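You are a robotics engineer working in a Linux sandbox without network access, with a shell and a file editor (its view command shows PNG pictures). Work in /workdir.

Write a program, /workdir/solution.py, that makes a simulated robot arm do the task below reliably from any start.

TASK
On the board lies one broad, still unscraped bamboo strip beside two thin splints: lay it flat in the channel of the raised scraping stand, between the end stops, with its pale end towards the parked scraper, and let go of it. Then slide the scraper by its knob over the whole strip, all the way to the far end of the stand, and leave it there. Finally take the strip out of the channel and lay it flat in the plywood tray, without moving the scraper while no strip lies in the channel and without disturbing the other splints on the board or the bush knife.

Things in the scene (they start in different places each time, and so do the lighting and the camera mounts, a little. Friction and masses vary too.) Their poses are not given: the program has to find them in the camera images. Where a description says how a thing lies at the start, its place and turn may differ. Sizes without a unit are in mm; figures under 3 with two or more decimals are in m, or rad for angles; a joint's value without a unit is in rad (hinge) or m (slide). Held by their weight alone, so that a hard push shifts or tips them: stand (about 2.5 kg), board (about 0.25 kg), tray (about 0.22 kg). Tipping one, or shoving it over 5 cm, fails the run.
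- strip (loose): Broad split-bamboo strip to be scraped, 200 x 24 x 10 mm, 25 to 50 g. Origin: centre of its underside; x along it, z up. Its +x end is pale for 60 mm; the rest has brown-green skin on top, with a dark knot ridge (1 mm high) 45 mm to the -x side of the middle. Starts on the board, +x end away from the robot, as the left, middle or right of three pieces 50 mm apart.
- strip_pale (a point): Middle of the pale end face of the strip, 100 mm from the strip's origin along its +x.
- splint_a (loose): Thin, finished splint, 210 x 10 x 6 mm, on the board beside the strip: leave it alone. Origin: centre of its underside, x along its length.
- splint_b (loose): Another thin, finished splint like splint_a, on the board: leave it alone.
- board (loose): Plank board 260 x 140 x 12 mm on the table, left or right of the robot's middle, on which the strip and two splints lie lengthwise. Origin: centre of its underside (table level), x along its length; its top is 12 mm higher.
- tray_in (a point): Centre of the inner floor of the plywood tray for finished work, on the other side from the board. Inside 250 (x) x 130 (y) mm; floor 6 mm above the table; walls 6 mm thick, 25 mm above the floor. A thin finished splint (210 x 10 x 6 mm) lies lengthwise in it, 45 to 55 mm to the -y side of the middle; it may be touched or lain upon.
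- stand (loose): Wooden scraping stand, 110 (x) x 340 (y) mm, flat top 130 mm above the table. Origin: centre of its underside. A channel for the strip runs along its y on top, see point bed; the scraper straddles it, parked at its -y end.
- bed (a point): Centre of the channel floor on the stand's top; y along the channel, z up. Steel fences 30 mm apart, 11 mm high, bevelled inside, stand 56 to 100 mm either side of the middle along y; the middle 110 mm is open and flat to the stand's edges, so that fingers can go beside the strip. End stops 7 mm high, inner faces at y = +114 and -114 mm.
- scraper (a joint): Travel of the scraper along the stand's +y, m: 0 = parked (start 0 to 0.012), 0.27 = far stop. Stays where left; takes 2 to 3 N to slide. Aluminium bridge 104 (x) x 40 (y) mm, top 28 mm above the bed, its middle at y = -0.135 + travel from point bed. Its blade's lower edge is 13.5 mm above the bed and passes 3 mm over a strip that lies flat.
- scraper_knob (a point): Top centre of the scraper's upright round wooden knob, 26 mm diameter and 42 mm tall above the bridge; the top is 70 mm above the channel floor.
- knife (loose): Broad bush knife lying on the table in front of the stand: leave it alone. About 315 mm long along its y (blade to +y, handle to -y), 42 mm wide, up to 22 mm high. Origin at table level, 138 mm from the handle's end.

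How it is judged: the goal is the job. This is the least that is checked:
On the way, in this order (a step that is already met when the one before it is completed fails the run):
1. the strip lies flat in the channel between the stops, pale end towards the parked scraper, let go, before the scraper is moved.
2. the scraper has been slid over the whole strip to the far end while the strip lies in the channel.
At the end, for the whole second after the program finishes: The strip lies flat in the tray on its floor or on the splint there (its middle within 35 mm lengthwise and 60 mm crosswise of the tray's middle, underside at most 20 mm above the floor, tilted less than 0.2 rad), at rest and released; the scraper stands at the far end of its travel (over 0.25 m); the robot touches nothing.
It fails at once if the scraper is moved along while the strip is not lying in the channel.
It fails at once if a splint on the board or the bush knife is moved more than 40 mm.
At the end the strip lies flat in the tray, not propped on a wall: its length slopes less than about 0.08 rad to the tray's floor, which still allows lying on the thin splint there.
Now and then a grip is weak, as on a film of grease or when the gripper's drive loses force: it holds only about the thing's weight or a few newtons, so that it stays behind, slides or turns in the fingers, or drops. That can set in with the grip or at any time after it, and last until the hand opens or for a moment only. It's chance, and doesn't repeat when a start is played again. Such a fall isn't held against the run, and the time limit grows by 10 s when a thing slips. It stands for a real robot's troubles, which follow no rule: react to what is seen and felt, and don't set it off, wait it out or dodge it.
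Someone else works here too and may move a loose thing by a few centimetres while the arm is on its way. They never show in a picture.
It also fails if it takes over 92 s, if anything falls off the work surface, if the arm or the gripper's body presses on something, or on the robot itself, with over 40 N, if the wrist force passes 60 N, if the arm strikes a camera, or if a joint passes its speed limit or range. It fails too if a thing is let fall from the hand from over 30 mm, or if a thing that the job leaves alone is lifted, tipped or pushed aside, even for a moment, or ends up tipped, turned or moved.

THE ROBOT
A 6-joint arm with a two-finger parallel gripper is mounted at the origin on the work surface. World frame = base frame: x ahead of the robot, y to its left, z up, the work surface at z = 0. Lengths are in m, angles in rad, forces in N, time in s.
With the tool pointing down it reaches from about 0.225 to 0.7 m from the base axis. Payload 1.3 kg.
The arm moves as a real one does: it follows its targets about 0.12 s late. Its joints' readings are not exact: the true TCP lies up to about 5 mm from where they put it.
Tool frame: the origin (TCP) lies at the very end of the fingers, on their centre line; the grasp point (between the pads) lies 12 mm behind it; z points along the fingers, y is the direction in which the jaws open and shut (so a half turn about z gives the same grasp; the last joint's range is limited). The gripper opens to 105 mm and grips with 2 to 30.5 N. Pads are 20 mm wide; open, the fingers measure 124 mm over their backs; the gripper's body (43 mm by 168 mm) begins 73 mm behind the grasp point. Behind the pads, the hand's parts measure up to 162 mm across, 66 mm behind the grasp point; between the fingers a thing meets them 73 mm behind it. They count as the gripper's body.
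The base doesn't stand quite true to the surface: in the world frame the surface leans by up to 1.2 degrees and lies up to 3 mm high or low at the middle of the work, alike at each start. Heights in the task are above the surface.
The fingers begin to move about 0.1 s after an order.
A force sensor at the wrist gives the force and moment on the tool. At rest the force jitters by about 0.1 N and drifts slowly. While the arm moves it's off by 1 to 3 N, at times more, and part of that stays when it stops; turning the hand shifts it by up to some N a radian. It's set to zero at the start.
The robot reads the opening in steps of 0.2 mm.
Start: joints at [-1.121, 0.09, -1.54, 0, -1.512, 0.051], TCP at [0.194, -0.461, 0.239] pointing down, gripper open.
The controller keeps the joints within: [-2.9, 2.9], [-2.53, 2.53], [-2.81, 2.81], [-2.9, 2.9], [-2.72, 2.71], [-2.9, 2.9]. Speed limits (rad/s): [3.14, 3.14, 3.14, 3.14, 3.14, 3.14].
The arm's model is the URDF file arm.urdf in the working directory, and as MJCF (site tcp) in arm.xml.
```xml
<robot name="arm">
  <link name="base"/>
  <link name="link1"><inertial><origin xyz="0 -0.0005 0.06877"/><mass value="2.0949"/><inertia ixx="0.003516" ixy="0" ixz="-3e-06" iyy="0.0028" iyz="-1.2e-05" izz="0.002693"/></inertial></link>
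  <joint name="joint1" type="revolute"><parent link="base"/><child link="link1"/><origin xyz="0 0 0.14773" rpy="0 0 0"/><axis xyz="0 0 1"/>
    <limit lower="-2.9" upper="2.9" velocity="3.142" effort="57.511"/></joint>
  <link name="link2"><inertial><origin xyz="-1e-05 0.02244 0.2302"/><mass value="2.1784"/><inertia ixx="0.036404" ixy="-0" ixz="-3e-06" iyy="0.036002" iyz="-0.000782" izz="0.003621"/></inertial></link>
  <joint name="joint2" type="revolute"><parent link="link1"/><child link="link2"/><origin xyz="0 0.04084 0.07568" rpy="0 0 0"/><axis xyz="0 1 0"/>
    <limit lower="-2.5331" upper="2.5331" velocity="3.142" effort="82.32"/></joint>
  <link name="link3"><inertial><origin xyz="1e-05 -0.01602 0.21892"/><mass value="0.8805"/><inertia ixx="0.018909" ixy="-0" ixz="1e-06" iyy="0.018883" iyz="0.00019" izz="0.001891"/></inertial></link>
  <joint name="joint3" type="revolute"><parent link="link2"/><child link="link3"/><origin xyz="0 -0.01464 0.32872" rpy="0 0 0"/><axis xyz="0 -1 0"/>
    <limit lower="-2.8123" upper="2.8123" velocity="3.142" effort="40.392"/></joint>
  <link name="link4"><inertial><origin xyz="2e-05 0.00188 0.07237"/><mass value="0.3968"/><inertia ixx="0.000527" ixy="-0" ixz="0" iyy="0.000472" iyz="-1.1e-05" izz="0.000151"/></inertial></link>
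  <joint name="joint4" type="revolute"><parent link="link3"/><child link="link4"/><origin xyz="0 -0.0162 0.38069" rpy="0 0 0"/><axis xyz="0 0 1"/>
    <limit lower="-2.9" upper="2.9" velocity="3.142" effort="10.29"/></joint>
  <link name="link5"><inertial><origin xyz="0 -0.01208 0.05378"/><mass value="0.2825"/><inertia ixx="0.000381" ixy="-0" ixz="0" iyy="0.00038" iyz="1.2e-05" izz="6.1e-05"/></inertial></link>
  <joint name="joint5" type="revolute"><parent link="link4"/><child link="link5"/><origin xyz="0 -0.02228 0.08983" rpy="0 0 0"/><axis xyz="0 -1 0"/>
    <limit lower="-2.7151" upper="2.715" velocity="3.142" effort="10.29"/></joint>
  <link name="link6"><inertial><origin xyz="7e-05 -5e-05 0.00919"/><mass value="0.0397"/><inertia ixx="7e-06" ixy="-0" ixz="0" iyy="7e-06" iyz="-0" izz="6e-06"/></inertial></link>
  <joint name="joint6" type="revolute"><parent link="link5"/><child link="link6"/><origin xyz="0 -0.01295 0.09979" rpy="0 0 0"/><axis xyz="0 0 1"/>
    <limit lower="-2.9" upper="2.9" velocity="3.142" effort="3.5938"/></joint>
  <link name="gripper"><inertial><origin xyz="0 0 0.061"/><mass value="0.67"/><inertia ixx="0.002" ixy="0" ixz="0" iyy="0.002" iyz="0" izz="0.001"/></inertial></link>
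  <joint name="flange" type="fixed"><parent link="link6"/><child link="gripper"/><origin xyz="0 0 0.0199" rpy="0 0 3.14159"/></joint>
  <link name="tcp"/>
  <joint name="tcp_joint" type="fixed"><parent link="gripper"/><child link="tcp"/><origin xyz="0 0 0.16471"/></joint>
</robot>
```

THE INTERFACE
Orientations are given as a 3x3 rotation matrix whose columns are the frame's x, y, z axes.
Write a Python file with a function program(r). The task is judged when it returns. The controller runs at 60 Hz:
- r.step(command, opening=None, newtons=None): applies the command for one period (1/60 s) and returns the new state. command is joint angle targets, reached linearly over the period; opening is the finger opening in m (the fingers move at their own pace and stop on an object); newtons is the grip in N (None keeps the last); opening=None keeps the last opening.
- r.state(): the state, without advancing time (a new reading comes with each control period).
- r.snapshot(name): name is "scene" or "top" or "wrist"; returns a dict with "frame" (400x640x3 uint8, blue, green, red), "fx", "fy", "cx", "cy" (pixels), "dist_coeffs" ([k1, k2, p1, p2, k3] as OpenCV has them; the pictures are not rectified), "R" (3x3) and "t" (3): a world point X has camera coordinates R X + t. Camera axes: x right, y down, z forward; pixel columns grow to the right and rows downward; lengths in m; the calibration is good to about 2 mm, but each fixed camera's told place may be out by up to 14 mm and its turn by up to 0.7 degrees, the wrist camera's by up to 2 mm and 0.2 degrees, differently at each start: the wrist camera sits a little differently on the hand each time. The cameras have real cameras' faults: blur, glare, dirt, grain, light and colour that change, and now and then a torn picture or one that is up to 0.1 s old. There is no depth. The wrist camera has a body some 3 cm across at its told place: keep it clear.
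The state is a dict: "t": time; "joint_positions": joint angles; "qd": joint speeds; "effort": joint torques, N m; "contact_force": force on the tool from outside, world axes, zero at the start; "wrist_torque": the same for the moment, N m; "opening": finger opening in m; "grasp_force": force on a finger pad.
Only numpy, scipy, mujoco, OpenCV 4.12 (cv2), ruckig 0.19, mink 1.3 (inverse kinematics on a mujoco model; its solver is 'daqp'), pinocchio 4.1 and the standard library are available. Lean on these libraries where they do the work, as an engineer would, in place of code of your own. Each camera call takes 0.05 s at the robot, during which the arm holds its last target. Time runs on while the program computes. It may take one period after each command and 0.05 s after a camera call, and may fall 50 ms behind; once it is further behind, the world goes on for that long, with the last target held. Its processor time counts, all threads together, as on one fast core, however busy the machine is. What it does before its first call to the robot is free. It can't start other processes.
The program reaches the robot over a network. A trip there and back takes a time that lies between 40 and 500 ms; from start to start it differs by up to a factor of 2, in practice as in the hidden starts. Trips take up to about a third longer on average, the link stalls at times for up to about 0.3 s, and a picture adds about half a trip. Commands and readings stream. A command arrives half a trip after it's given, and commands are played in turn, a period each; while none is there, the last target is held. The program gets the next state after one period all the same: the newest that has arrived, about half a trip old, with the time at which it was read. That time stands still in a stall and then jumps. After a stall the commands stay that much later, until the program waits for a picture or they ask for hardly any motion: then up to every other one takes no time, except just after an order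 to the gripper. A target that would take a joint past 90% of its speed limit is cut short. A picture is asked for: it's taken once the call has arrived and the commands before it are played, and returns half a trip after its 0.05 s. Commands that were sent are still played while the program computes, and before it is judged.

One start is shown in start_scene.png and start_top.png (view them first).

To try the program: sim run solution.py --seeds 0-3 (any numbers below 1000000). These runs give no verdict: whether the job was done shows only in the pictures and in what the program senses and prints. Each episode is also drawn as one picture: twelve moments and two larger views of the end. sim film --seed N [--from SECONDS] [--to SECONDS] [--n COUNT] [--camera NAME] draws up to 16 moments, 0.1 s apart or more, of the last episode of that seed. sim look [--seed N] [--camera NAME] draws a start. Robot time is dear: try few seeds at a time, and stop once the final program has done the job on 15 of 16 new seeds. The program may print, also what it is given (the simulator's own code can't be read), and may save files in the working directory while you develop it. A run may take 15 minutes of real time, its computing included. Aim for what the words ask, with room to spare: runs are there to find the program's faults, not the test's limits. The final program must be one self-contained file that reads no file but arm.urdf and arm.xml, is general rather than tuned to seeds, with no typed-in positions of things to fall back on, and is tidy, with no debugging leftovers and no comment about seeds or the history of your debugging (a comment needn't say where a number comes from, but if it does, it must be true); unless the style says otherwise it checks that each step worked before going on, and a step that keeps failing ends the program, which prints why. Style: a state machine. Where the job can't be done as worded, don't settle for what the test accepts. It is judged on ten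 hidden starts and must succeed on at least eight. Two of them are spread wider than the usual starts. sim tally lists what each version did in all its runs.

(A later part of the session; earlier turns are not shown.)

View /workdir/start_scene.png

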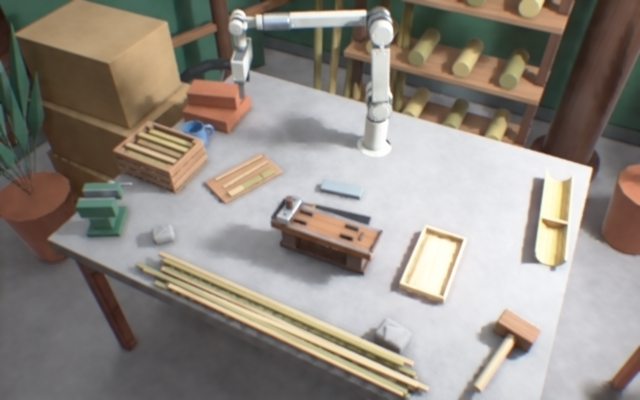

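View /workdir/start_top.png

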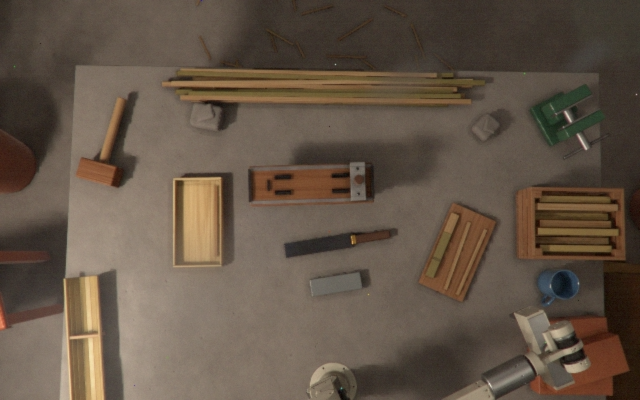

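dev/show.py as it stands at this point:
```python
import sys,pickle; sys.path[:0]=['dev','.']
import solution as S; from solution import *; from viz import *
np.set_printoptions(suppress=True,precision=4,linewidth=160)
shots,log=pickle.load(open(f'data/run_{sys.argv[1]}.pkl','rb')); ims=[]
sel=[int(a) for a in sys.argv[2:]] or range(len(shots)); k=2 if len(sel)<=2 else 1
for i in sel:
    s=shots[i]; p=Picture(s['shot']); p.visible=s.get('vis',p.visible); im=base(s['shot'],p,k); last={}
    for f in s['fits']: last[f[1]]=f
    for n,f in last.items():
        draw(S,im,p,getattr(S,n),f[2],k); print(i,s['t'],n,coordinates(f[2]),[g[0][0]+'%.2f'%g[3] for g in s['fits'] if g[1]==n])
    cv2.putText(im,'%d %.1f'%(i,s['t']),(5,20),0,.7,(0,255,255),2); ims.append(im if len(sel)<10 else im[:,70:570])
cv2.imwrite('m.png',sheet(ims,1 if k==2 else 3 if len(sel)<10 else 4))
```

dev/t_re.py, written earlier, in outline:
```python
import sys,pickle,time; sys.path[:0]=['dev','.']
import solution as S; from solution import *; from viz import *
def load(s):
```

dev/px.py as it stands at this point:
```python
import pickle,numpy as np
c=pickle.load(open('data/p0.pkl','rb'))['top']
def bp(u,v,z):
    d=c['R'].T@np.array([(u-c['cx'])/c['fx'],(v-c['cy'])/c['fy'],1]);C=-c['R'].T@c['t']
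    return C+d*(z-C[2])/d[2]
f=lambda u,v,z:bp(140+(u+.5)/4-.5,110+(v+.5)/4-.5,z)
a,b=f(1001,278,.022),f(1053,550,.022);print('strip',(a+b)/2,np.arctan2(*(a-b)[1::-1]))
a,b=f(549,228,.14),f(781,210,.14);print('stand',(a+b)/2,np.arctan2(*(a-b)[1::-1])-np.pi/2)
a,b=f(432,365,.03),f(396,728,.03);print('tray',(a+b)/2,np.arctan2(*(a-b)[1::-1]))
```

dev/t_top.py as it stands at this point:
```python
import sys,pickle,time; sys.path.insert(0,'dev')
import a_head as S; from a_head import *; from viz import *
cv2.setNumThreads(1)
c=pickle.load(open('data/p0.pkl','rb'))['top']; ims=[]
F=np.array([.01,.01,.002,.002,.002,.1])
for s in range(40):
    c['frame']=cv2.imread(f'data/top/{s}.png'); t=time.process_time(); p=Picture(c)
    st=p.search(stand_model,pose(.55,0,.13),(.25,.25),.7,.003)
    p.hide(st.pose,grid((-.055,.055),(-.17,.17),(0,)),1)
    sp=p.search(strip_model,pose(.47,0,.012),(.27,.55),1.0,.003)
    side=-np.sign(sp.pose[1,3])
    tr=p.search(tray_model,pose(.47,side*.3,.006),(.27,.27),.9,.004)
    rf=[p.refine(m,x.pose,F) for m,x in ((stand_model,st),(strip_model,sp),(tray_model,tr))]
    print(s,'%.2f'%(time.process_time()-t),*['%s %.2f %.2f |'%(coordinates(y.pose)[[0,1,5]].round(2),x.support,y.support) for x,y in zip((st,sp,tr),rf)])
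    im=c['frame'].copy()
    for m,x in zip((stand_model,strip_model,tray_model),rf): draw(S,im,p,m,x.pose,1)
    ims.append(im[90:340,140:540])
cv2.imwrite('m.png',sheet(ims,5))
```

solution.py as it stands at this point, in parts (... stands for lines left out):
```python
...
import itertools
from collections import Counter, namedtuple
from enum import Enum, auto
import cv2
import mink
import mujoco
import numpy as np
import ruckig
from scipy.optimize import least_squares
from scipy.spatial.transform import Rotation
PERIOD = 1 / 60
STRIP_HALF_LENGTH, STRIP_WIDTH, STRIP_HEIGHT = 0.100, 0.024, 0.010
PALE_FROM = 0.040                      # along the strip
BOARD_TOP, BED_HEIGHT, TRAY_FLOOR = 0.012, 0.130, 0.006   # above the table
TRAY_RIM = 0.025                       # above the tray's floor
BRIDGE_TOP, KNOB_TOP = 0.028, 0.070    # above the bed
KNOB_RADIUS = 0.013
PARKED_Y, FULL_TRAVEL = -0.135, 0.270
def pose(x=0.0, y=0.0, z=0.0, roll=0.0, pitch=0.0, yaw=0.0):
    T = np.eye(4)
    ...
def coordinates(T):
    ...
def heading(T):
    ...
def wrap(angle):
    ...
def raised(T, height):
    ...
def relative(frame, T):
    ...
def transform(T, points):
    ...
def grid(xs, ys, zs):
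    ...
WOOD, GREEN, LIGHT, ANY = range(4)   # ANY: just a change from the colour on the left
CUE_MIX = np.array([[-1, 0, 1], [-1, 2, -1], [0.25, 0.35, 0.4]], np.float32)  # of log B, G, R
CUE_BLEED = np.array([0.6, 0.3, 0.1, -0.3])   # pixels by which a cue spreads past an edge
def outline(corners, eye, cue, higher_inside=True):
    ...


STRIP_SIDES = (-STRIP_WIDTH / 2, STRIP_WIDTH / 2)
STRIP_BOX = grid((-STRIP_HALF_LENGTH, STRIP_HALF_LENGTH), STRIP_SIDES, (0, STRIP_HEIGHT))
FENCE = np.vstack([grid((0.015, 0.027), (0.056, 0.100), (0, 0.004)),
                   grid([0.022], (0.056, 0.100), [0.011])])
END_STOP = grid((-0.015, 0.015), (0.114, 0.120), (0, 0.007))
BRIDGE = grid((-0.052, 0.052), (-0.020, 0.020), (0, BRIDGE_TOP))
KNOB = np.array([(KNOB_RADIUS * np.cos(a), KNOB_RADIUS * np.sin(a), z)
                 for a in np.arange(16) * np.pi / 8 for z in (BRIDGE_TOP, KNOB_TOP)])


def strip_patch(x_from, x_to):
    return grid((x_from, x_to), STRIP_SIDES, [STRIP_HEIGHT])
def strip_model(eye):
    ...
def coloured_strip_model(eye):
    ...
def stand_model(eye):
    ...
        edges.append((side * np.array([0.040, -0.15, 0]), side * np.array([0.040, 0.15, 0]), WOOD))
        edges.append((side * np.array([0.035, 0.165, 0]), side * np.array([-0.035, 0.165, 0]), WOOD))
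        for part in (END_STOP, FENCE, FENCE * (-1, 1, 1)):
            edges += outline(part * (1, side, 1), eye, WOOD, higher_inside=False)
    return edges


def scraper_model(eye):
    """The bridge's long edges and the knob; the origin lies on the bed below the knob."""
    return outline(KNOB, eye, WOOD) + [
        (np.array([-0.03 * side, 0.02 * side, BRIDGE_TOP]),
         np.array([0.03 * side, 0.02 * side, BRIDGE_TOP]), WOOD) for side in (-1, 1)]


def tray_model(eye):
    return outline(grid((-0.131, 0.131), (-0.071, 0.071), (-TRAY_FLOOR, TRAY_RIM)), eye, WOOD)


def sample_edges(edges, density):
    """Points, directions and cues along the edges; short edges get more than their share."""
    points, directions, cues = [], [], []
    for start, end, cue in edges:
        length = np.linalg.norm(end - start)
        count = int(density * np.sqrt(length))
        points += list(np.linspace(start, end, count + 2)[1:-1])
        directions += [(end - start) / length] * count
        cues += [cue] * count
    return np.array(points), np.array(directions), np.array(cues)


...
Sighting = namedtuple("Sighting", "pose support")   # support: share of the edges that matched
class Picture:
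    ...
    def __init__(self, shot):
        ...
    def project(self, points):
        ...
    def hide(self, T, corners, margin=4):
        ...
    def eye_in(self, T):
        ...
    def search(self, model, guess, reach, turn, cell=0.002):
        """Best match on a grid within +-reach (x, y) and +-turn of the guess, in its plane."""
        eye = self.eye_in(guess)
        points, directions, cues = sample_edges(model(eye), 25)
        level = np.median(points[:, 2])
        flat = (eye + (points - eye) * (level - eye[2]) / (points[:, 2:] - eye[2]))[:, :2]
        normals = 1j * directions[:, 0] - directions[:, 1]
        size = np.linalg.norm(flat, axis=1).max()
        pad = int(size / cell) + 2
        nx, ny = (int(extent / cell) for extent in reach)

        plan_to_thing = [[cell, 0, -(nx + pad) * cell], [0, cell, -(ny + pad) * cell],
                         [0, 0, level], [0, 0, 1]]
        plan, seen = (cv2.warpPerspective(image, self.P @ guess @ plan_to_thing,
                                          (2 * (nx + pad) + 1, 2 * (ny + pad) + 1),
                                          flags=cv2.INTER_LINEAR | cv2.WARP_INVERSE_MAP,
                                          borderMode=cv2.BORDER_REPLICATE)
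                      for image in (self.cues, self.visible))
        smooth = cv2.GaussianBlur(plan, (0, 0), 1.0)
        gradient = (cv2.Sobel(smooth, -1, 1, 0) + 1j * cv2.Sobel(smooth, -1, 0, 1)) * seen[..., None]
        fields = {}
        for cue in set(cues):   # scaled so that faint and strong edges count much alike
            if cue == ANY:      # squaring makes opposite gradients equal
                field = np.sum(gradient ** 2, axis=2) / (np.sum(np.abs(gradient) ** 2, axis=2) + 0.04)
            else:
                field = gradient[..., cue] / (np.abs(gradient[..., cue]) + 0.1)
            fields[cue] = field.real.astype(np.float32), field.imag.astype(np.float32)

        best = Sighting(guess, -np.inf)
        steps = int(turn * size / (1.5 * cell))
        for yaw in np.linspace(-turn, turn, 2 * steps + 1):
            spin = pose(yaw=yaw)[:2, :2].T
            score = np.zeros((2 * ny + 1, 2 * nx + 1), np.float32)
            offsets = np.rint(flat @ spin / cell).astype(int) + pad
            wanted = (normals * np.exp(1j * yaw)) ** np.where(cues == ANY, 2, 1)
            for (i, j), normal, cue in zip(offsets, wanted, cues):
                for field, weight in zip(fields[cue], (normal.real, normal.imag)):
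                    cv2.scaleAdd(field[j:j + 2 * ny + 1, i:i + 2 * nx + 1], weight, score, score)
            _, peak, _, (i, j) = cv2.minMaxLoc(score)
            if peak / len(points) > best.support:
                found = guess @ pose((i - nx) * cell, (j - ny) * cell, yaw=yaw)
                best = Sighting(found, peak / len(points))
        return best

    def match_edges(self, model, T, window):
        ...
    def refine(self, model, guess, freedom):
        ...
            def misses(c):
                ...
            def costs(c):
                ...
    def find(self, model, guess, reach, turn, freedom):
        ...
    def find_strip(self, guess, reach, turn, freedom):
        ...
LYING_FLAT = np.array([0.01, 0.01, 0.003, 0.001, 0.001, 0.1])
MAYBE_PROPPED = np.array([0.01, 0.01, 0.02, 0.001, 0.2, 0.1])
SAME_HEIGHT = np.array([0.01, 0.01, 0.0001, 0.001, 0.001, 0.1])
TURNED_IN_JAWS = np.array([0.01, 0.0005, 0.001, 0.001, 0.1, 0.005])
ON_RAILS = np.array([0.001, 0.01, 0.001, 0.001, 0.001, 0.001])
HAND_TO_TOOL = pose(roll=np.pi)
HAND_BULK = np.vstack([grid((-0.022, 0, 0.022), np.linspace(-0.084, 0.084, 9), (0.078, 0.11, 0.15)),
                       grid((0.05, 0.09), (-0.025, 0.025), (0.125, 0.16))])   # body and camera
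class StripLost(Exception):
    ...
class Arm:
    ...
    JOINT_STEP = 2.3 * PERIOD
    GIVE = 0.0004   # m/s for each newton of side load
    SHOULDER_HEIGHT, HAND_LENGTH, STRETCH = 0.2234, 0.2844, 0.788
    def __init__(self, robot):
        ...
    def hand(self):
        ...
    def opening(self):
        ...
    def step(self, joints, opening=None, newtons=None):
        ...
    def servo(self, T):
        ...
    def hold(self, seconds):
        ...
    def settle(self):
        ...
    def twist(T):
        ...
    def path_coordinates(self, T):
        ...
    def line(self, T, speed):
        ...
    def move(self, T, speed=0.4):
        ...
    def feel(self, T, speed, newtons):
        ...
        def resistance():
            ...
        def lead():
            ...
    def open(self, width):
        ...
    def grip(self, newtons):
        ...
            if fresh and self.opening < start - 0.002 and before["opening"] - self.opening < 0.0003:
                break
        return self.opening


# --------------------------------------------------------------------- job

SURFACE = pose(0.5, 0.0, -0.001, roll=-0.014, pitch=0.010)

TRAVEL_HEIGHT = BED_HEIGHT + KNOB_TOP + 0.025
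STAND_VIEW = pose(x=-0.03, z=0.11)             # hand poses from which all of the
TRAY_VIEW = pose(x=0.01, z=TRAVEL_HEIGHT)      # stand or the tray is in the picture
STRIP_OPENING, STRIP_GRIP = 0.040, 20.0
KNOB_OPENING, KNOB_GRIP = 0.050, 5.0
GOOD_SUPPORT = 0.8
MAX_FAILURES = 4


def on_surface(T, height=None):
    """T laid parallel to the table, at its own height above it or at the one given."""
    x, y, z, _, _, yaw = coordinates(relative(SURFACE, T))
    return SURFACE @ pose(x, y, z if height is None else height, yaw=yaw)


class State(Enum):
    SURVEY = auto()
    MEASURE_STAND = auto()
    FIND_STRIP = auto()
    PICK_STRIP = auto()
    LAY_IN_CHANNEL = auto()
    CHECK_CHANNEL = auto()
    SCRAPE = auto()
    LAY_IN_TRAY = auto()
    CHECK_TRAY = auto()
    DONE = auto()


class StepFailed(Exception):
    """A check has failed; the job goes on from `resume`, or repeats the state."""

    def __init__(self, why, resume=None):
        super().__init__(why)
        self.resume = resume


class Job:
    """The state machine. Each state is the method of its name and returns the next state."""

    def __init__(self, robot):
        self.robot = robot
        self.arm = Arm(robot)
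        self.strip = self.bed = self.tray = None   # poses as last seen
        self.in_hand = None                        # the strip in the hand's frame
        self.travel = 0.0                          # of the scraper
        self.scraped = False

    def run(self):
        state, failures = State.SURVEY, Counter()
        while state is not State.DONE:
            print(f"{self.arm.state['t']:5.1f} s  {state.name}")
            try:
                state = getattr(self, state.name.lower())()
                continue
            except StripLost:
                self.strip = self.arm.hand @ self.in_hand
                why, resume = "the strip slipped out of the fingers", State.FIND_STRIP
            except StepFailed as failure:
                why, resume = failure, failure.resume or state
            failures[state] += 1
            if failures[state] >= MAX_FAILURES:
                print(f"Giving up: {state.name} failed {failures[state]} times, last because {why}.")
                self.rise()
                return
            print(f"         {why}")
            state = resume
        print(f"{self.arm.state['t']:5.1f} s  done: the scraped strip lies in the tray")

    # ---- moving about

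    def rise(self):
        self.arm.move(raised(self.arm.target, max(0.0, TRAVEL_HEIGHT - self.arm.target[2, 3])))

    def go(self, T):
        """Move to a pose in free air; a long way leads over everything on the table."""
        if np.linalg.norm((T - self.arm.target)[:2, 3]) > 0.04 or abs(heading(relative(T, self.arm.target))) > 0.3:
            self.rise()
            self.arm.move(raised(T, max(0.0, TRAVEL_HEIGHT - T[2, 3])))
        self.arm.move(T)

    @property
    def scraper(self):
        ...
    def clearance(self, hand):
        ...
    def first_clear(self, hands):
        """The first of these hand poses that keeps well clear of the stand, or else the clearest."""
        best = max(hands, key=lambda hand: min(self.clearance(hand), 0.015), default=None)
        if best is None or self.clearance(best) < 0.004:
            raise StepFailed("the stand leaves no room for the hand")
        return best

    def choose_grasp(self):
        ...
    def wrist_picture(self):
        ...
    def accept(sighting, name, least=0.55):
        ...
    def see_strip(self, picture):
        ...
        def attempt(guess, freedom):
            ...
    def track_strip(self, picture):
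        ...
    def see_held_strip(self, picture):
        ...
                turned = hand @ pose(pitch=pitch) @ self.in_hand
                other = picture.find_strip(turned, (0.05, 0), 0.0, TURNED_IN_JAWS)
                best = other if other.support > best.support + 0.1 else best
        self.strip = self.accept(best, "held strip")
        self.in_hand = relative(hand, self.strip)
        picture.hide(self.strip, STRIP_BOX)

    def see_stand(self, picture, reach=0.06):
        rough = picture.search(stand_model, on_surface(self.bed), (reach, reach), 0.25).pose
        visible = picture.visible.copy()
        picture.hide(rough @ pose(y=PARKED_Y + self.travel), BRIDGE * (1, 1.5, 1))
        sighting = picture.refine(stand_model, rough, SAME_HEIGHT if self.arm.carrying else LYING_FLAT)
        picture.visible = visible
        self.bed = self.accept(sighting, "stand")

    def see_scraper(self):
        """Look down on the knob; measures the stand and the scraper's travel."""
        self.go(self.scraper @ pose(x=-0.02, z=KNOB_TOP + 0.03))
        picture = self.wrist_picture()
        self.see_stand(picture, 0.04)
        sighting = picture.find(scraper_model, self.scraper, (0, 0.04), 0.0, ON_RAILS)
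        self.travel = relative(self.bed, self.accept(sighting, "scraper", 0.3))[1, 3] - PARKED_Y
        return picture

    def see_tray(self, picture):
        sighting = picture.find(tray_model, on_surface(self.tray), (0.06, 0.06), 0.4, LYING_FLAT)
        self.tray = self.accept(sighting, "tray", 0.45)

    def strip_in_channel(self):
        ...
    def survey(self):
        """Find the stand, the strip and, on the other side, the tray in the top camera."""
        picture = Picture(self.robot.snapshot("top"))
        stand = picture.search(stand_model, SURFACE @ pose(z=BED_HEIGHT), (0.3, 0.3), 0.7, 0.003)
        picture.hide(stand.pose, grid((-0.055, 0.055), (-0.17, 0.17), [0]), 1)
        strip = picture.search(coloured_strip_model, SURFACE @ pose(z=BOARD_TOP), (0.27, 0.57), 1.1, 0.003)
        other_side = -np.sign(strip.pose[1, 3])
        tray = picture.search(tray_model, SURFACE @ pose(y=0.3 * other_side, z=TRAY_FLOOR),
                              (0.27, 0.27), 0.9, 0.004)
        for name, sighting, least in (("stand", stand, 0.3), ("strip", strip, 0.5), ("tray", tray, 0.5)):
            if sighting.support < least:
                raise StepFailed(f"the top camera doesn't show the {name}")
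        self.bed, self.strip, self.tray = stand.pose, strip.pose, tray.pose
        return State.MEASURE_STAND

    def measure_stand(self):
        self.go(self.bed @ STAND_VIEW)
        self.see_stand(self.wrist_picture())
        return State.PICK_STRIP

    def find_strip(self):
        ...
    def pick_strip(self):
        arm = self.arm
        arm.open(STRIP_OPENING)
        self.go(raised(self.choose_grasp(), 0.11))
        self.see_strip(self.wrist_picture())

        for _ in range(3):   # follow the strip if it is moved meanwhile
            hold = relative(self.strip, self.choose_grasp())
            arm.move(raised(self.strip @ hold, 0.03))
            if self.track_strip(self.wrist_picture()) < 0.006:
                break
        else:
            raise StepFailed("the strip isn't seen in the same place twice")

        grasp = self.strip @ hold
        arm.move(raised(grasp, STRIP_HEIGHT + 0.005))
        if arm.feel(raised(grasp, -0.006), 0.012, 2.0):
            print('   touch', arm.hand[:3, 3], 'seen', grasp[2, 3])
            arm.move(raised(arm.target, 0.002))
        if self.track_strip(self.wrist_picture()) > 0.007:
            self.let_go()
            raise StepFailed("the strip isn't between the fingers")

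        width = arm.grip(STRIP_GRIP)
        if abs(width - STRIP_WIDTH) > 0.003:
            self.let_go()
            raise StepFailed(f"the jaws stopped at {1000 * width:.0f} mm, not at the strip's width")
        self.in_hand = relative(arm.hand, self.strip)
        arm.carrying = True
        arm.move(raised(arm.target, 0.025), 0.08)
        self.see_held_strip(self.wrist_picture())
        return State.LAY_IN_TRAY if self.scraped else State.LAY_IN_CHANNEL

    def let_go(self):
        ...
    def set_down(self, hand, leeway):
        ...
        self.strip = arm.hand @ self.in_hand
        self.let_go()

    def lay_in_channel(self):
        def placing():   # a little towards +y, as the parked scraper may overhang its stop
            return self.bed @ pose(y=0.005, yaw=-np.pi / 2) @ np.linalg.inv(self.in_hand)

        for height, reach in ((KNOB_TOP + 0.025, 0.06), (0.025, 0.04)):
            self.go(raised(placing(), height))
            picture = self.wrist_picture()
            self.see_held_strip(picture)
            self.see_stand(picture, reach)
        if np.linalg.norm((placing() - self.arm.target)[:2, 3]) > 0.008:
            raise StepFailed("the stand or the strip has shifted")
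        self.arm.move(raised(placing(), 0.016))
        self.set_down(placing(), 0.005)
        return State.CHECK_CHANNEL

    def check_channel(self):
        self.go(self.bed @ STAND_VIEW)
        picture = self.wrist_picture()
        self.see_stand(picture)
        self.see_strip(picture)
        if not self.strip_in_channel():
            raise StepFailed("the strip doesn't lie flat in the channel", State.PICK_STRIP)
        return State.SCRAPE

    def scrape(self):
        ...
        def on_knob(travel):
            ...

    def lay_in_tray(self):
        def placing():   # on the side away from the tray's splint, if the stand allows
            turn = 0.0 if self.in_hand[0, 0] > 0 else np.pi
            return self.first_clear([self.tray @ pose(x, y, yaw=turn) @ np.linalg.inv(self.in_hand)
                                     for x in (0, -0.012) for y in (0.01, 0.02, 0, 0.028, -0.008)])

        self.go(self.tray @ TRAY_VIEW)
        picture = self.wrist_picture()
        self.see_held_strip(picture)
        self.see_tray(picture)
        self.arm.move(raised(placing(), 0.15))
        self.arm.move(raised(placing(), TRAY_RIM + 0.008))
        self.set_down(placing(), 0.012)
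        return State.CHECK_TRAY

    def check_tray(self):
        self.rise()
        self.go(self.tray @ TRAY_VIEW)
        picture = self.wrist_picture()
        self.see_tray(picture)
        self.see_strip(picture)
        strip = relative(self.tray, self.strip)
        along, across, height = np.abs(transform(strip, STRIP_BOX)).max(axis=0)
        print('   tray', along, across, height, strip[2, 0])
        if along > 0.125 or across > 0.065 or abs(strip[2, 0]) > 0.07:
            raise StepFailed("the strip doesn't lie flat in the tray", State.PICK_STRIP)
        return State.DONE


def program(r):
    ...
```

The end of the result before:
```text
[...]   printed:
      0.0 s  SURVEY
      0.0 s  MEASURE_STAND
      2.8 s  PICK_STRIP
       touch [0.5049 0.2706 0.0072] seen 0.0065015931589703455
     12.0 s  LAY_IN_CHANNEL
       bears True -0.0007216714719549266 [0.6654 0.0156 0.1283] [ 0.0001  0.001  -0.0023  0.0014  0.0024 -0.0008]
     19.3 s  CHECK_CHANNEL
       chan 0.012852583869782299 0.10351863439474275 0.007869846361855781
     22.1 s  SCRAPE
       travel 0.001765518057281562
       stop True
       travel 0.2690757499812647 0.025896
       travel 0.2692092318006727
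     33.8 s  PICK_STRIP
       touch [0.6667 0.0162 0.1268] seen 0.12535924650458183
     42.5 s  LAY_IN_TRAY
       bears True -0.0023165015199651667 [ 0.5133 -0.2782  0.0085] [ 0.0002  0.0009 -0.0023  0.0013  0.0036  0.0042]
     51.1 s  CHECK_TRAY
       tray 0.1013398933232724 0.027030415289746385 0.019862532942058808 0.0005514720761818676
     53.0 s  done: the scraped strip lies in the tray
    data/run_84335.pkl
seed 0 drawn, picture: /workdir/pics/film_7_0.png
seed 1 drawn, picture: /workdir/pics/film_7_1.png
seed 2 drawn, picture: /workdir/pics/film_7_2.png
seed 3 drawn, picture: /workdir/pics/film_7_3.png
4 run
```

```bash
cd /workdir; python3 dev/show.py 46105 1 5 6; cp m.png m1.png; python3 dev/show.py 19772 6 15 16; cp m.png m2.png;  python3 dev/show.py 84335 6 15 16; python3 -c "
import cv2,numpy as np
cv2.imwrite('m.png',np.vstack([cv2.imread(f) for f in ('m1.png','m2.png','m.png')]))"
```

View /workdir/m.png

```text
1 2.8917 stand_model [ 0.7027  0.0067  0.1259 -0.0155  0.0088 -0.1069] ['s0.65', 'r0.96']
5 12.1833 strip_model [ 0.3833 -0.4007  0.0397 -0.0174  0.0057 -0.2135] ['r0.93']
6 15.4167 strip_model [ 0.7028  0.0117  0.2206 -0.01   -0.015  -1.6815] ['r0.92']
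6 15.4167 stand_model [ 0.7618  0.0012  0.1254 -0.014   0.0097 -0.0097] ['s0.18', 'r0.40']
6 14.8667 strip_model [ 0.6966 -0.0004  0.222  -0.0108 -0.0126 -1.5954] ['r0.95']
6 14.8667 stand_model [ 0.6977 -0.0059  0.1272 -0.0141  0.0098 -0.0179] ['s0.17', 'r0.98']
15 47.2 strip_model [ 0.3765  0.4081  0.2232 -0.0121  0.0146  0.0864] ['r0.87']
15 47.2 tray_model [ 0.3482  0.3986 -0.0114 -0.0133  0.0109  0.0688] ['s0.50', 'r1.00']
16 54.1833 tray_model [ 0.3561  0.3991 -0.0102 -0.0133  0.0114  0.0689] ['s0.70', 'r1.00']
16 54.1833 coloured_strip_model [ 0.3466  0.4097 -0.0002 -0.0133  0.0109  0.0688] ['s0.70']
16 54.1833 strip_model [ 0.3464  0.4109 -0.0012 -0.0133  0.0111  0.0687] ['r0.96', 'r0.96', 'r0.96']
6 15.025 strip_model [ 0.6642  0.0189  0.2219 -0.0104 -0.0127 -1.5588] ['r0.91']
6 15.025 stand_model [ 0.6653  0.0111  0.1268 -0.0139  0.0102  0.0137] ['s0.20', 'r0.97']
15 45.3417 strip_model [ 0.5286 -0.2998  0.2317 -0.0126  0.0135  0.0045] ['r0.85']
15 45.3417 tray_model [ 0.5124 -0.287   0.0086 -0.0144  0.0095 -0.0387] ['s0.53', 'r0.98']
16 52.95 tray_model [ 0.5136 -0.2902 -0.0036 -0.0142  0.0101 -0.0373] ['s0.71', 'r1.00']
16 52.95 coloured_strip_model [ 0.5136 -0.2754  0.0061 -0.0144  0.0095 -0.0384] ['s0.78']
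16 52.95 strip_model [ 0.5129 -0.2753  0.006  -0.0144  0.0095 -0.0403] ['r0.96', 'r0.96', 'r0.96']
```

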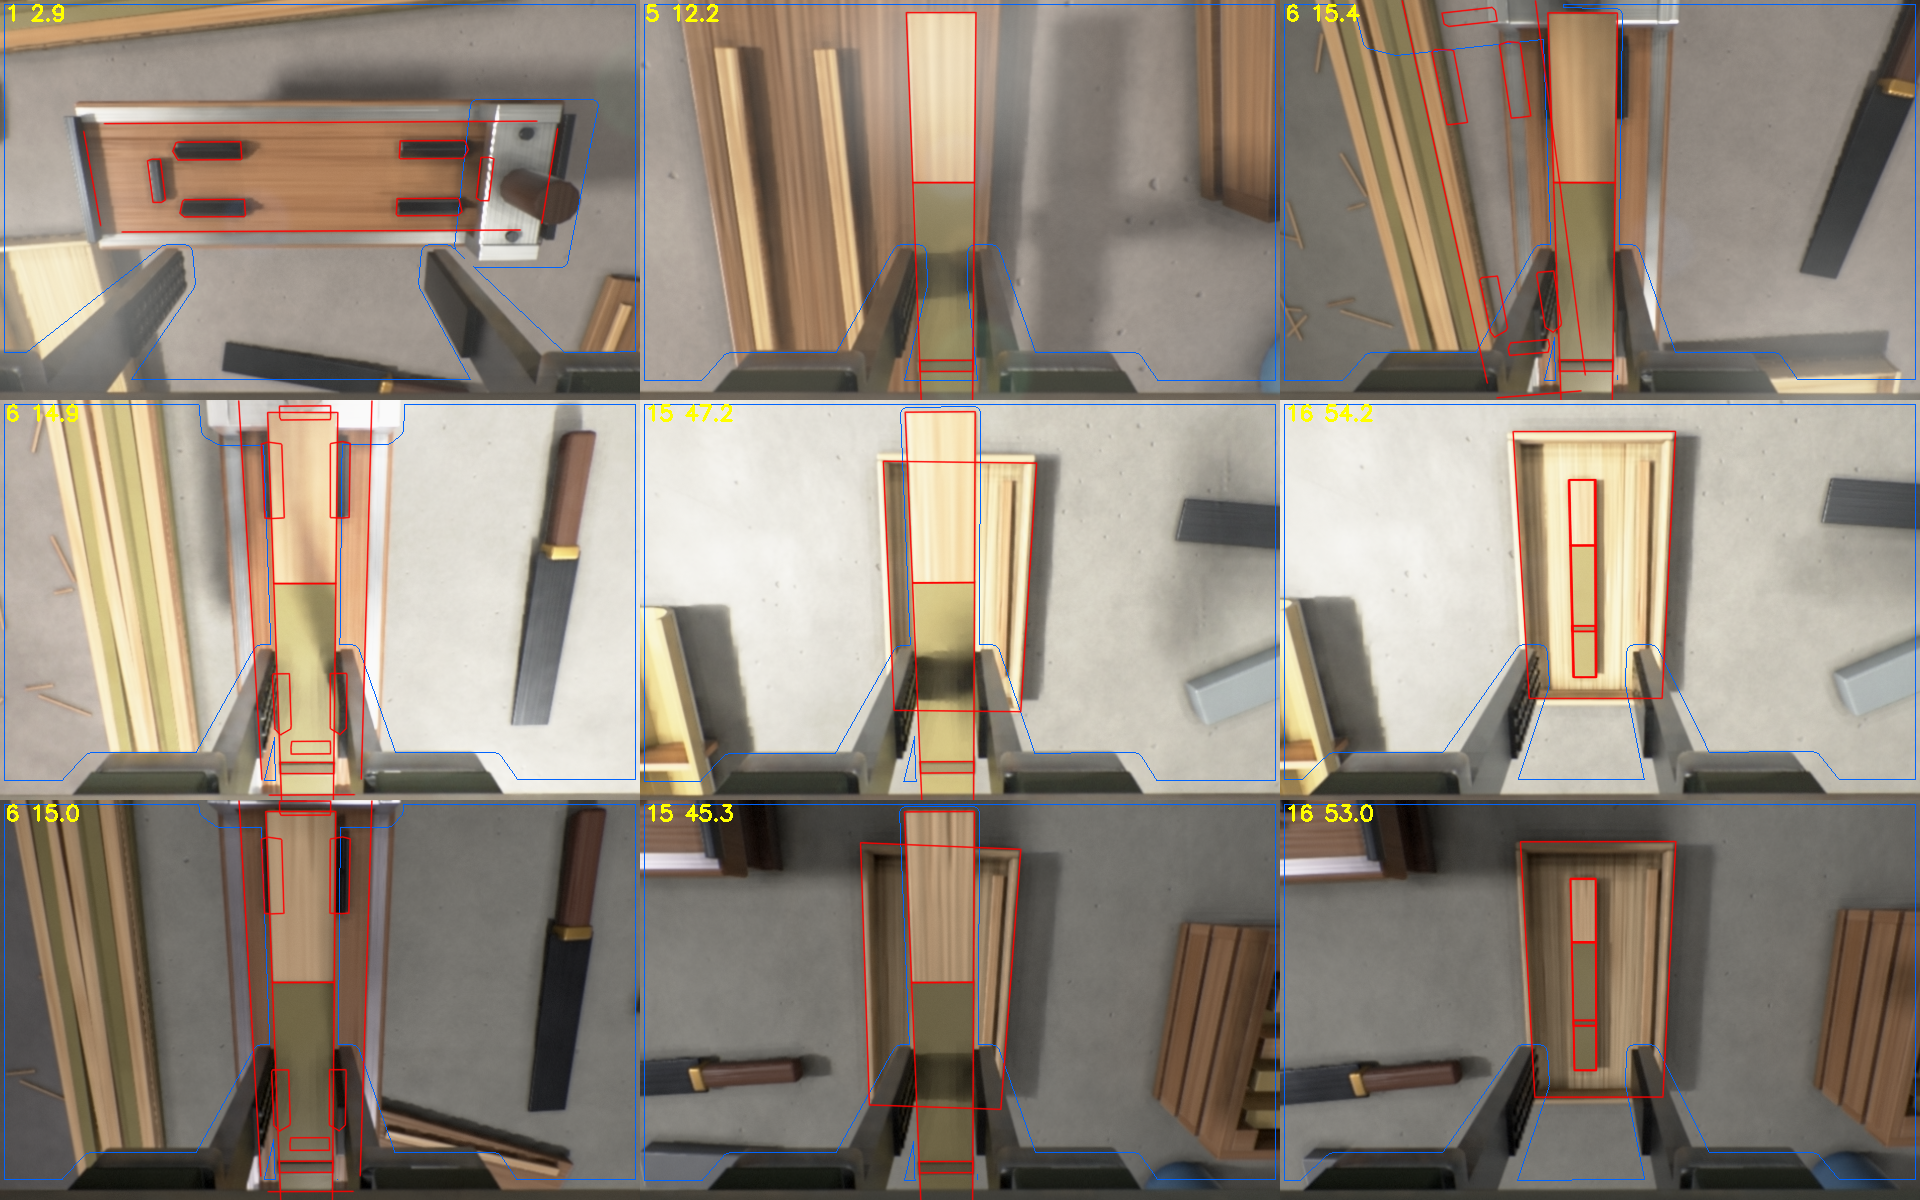

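```bash
cd /workdir; cat > dev/ed.py <<'E'
s=open('solution.py').read()
def rep(a,b):
    global s
    assert s.count(a)==1,(s.count(a),a)
    s=s.replace(a,b)
def between(a,b,new):
    global s
    i=s.index(a); j=s.index(b,i); s=s[:i]+new+s[j:]
def save(): open('solution.py','w').write(s)
E
python3 - <<'E'
import numpy as np
D=np.array([(.376,-.252,1.6),(.699,-.001,-3.3),(.5155,-.194,-.1),(.638,.074,-3.7),(.383,-.401,3.4),(.505,.271,-4.8),(.667,.016,-3.2),(.408,.259,-3.8)])
A=np.c_[np.ones(8),D[:,0]-.5,D[:,1]]; c=np.linalg.lstsq(A,D[:,2])[0]; print(c,(A@c-D[:,2]).round(2))
exec(open('dev/ed.py').read())
rep("SURFACE = pose(0.5, 0.0, -0.001, roll=-0.014, pitch=0.010)","# The table's plane at the middle of the work. The base leans alike at each start;\n# the figures are a plane fitted to fingertip touches.\nSURFACE = pose(0.5, 0.0, -0.002, roll=-0.0105, pitch=0.007)")
rep("            score = np.zeros((2 * ny + 1, 2 * nx + 1), np.float32)\n","            score, count = np.zeros((2, 2 * ny + 1, 2 * nx + 1), np.float32)\n")
between("                for field, weight in zip(fields","        return best\n",'''                shifted = np.s_[j:j + 2 * ny + 1, i:i + 2 * nx + 1]
                count += seen[shifted]
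                for field, weight in zip(fields[cue], (normal.real, normal.imag)):
                    cv2.scaleAdd(field[shifted], weight, score, score)
            _, peak, _, (i, j) = cv2.minMaxLoc(score / np.maximum(count, 0.35 * len(points)))
            if peak > best.support:
                best = Sighting(guess @ pose((i - nx) * cell, (j - ny) * cell, yaw=yaw), peak)
''')
between("def tray_model","def sample_edges",'''def tray_model(eye):
    """The rim as seen from the table, since the walls' insides are the stronger in colour."""
    return outline(TRAY_BOX, eye, ANY, higher_inside=False)


def coloured_tray_model(eye):
    return tray_model(eye) + outline(TRAY_BOX, eye, WOOD)


''')
rep("BRIDGE = grid","TRAY_BOX = grid((-0.131, 0.131), (-0.071, 0.071), (-TRAY_FLOOR, TRAY_RIM))\nBRIDGE = grid")
rep('''        sighting = picture.find(tray_model, on_surface(self.tray), (0.06, 0.06), 0.4, LYING_FLAT)
        self.tray = self.accept(sighting, "tray", 0.45)
''','''        rough = picture.search(coloured_tray_model, on_surface(self.tray, TRAY_FLOOR), (0.08, 0.08), 0.4)
        self.accept(rough, "tray", 0.35)
        self.tray = picture.refine(tray_model, rough.pose, SAME_HEIGHT).pose
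''')
rep("tray = picture.search(tray_model,","tray = picture.search(coloured_tray_model,")
between("        for height, reach in ((KNOB","        if np.linalg.norm((placing()",'''        def look(reach):
            picture = self.wrist_picture()
            self.see_held_strip(picture)
            self.see_stand(picture, reach)

        self.view(self.bed @ STAND_VIEW)   # held crosswise, the strip hides little of the stand
        look(0.07)
        self.go(raised(placing(), 0.025))
        look(0.04)
''')
rep("def see_stand(self, picture, reach=0.06)","def see_stand(self, picture, reach=0.07)")
rep('''    @property
    def scraper''','''    def view(self, T):
        """Go to a viewpoint, a little aside after each failure, with a held strip kept level."""
        T = T @ pose(*VIEW_SHIFTS[self.failures[self.state]])
        if self.arm.carrying:
            slope = np.arctan(self.in_hand[2, 0] / self.in_hand[0, 0])
            T = T @ pose(pitch=slope)
        self.go(T)

    @property
    def scraper''')
s=s.replace("self.go(self.bed @ STAND_VIEW)","self.view(self.bed @ STAND_VIEW)").replace("self.go(self.tray @ TRAY_VIEW)","self.view(self.tray @ TRAY_VIEW)")
rep("self.go(self.scraper @","self.view(self.scraper @")
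rep("self.go(raised(self.choose_grasp(), 0.11))","self.view(raised(self.choose_grasp(), 0.11))")
rep("MAX_FAILURES = 4\n","VIEW_SHIFTS = ((0, 0), (-0.02, 0), (0.015, 0.008), (-0.01, -0.008))\nMAX_FAILURES = len(VIEW_SHIFTS)\n")
between("    def run(self)","    # ---- moving about",'''    def run(self):
        while self.state is not State.DONE:
            self.say(self.state.name)
            try:
                self.state = getattr(self, self.state.name.lower())()
                continue
            except StripLost:
                self.strip = self.arm.hand @ self.in_hand
                why, resume = "the strip slipped out of the fingers", State.FIND_STRIP
            except StepFailed as failure:
                why, resume = str(failure), failure.resume or self.state
            self.say(f"  failed: {why}")
            self.failures[self.state] += 1
            if self.failures[self.state] == MAX_FAILURES:
                self.say(f"giving up: {self.state.name} keeps failing, last because {why}")
                self.rise()
                return
            self.state = resume
        self.say("done: the scraped strip lies in the tray")

    def say(self, text):
        print(f"{self.robot.state()['t']:5.1f} s  {text}")

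''')
rep("        self.scraped = False\n","        self.scraped = False\n        self.state = State.SURVEY\n        self.failures = Counter()                  # by state\n")
save()
E
cat > dev/t3.py <<'E'
from t_re import *
ims=[]
for run in (19772,84335,6330):
    shots,_=pickle.load(open(f'data/run_{run}.pkl','rb'))
    for i in (15,16):
        j,p=load(shots[i]); p.visible=shots[i]['vis']; g=[f for f in shots[i]['fits'] if f[1]=='tray_model'][-1][2]
        a=p.search(coloured_tray_model,on_surface(g@pose(.02,.03,yaw=.1),TRAY_FLOOR),(.08,.08),.4); b=p.refine(tray_model,a.pose,SAME_HEIGHT)
        print(run,i,'%.2f %.2f'%(a.support,b.support),coordinates(a.pose),coordinates(b.pose))
for run in (19772,84335,6330,46105):
    shots,_=pickle.load(open(f'data/run_{run}.pkl','rb'))
    g=[f for f in shots[1]['fits'] if f[1]=='stand_model'][-1][2]
    for i in (6,7):
        j,p=load(shots[i]); j.in_hand=pose(y=.001,z=-.002); j.see_held_strip(p)
        a=p.search(stand_model,g@pose(.01,.02,yaw=.05),(.06,.06),.25); print(run,i,'%.2f'%a.support,coordinates(relative(g,a.pose)))
c=pickle.load(open('data/p0.pkl','rb'))['top']
for s in range(40):
    c['frame']=cv2.imread(f'data/top/{s}.png'); j,_=load(dict(state=shots[0]['state'],shot=c)); sup=[]
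    f=Picture.search
    Picture.search=lambda *a:(sup.append(f(*a)),sup[-1])[1]
    j.survey(); Picture.search=f
    print(s,*['%s %.2f'%(coordinates(x.pose)[[0,1,5]].round(2),x.support) for x in sup])
E
PYTHONPATH=dev python3 dev/t3.py
```

```text
[ -1.85751551  -7.49223486 -10.50389064] [ 0.12 -0.04  0.16  0.03 -0.17  0.06 -0.08 -0.09]
Traceback (most recent call last):
  File "/workdir/dev/t3.py", line 1, in <module>
    from t_re import *
  File "/workdir/dev/t_re.py", line 2, in <module>
    import solution as S; from solution import *; from viz import *
    ^^^^^^^^^^^^^^^^^^^^
  File "/workdir/solution.py", line 11, in <module>
    import cv2
ModuleNotFoundError: No module named 'cv2'
```

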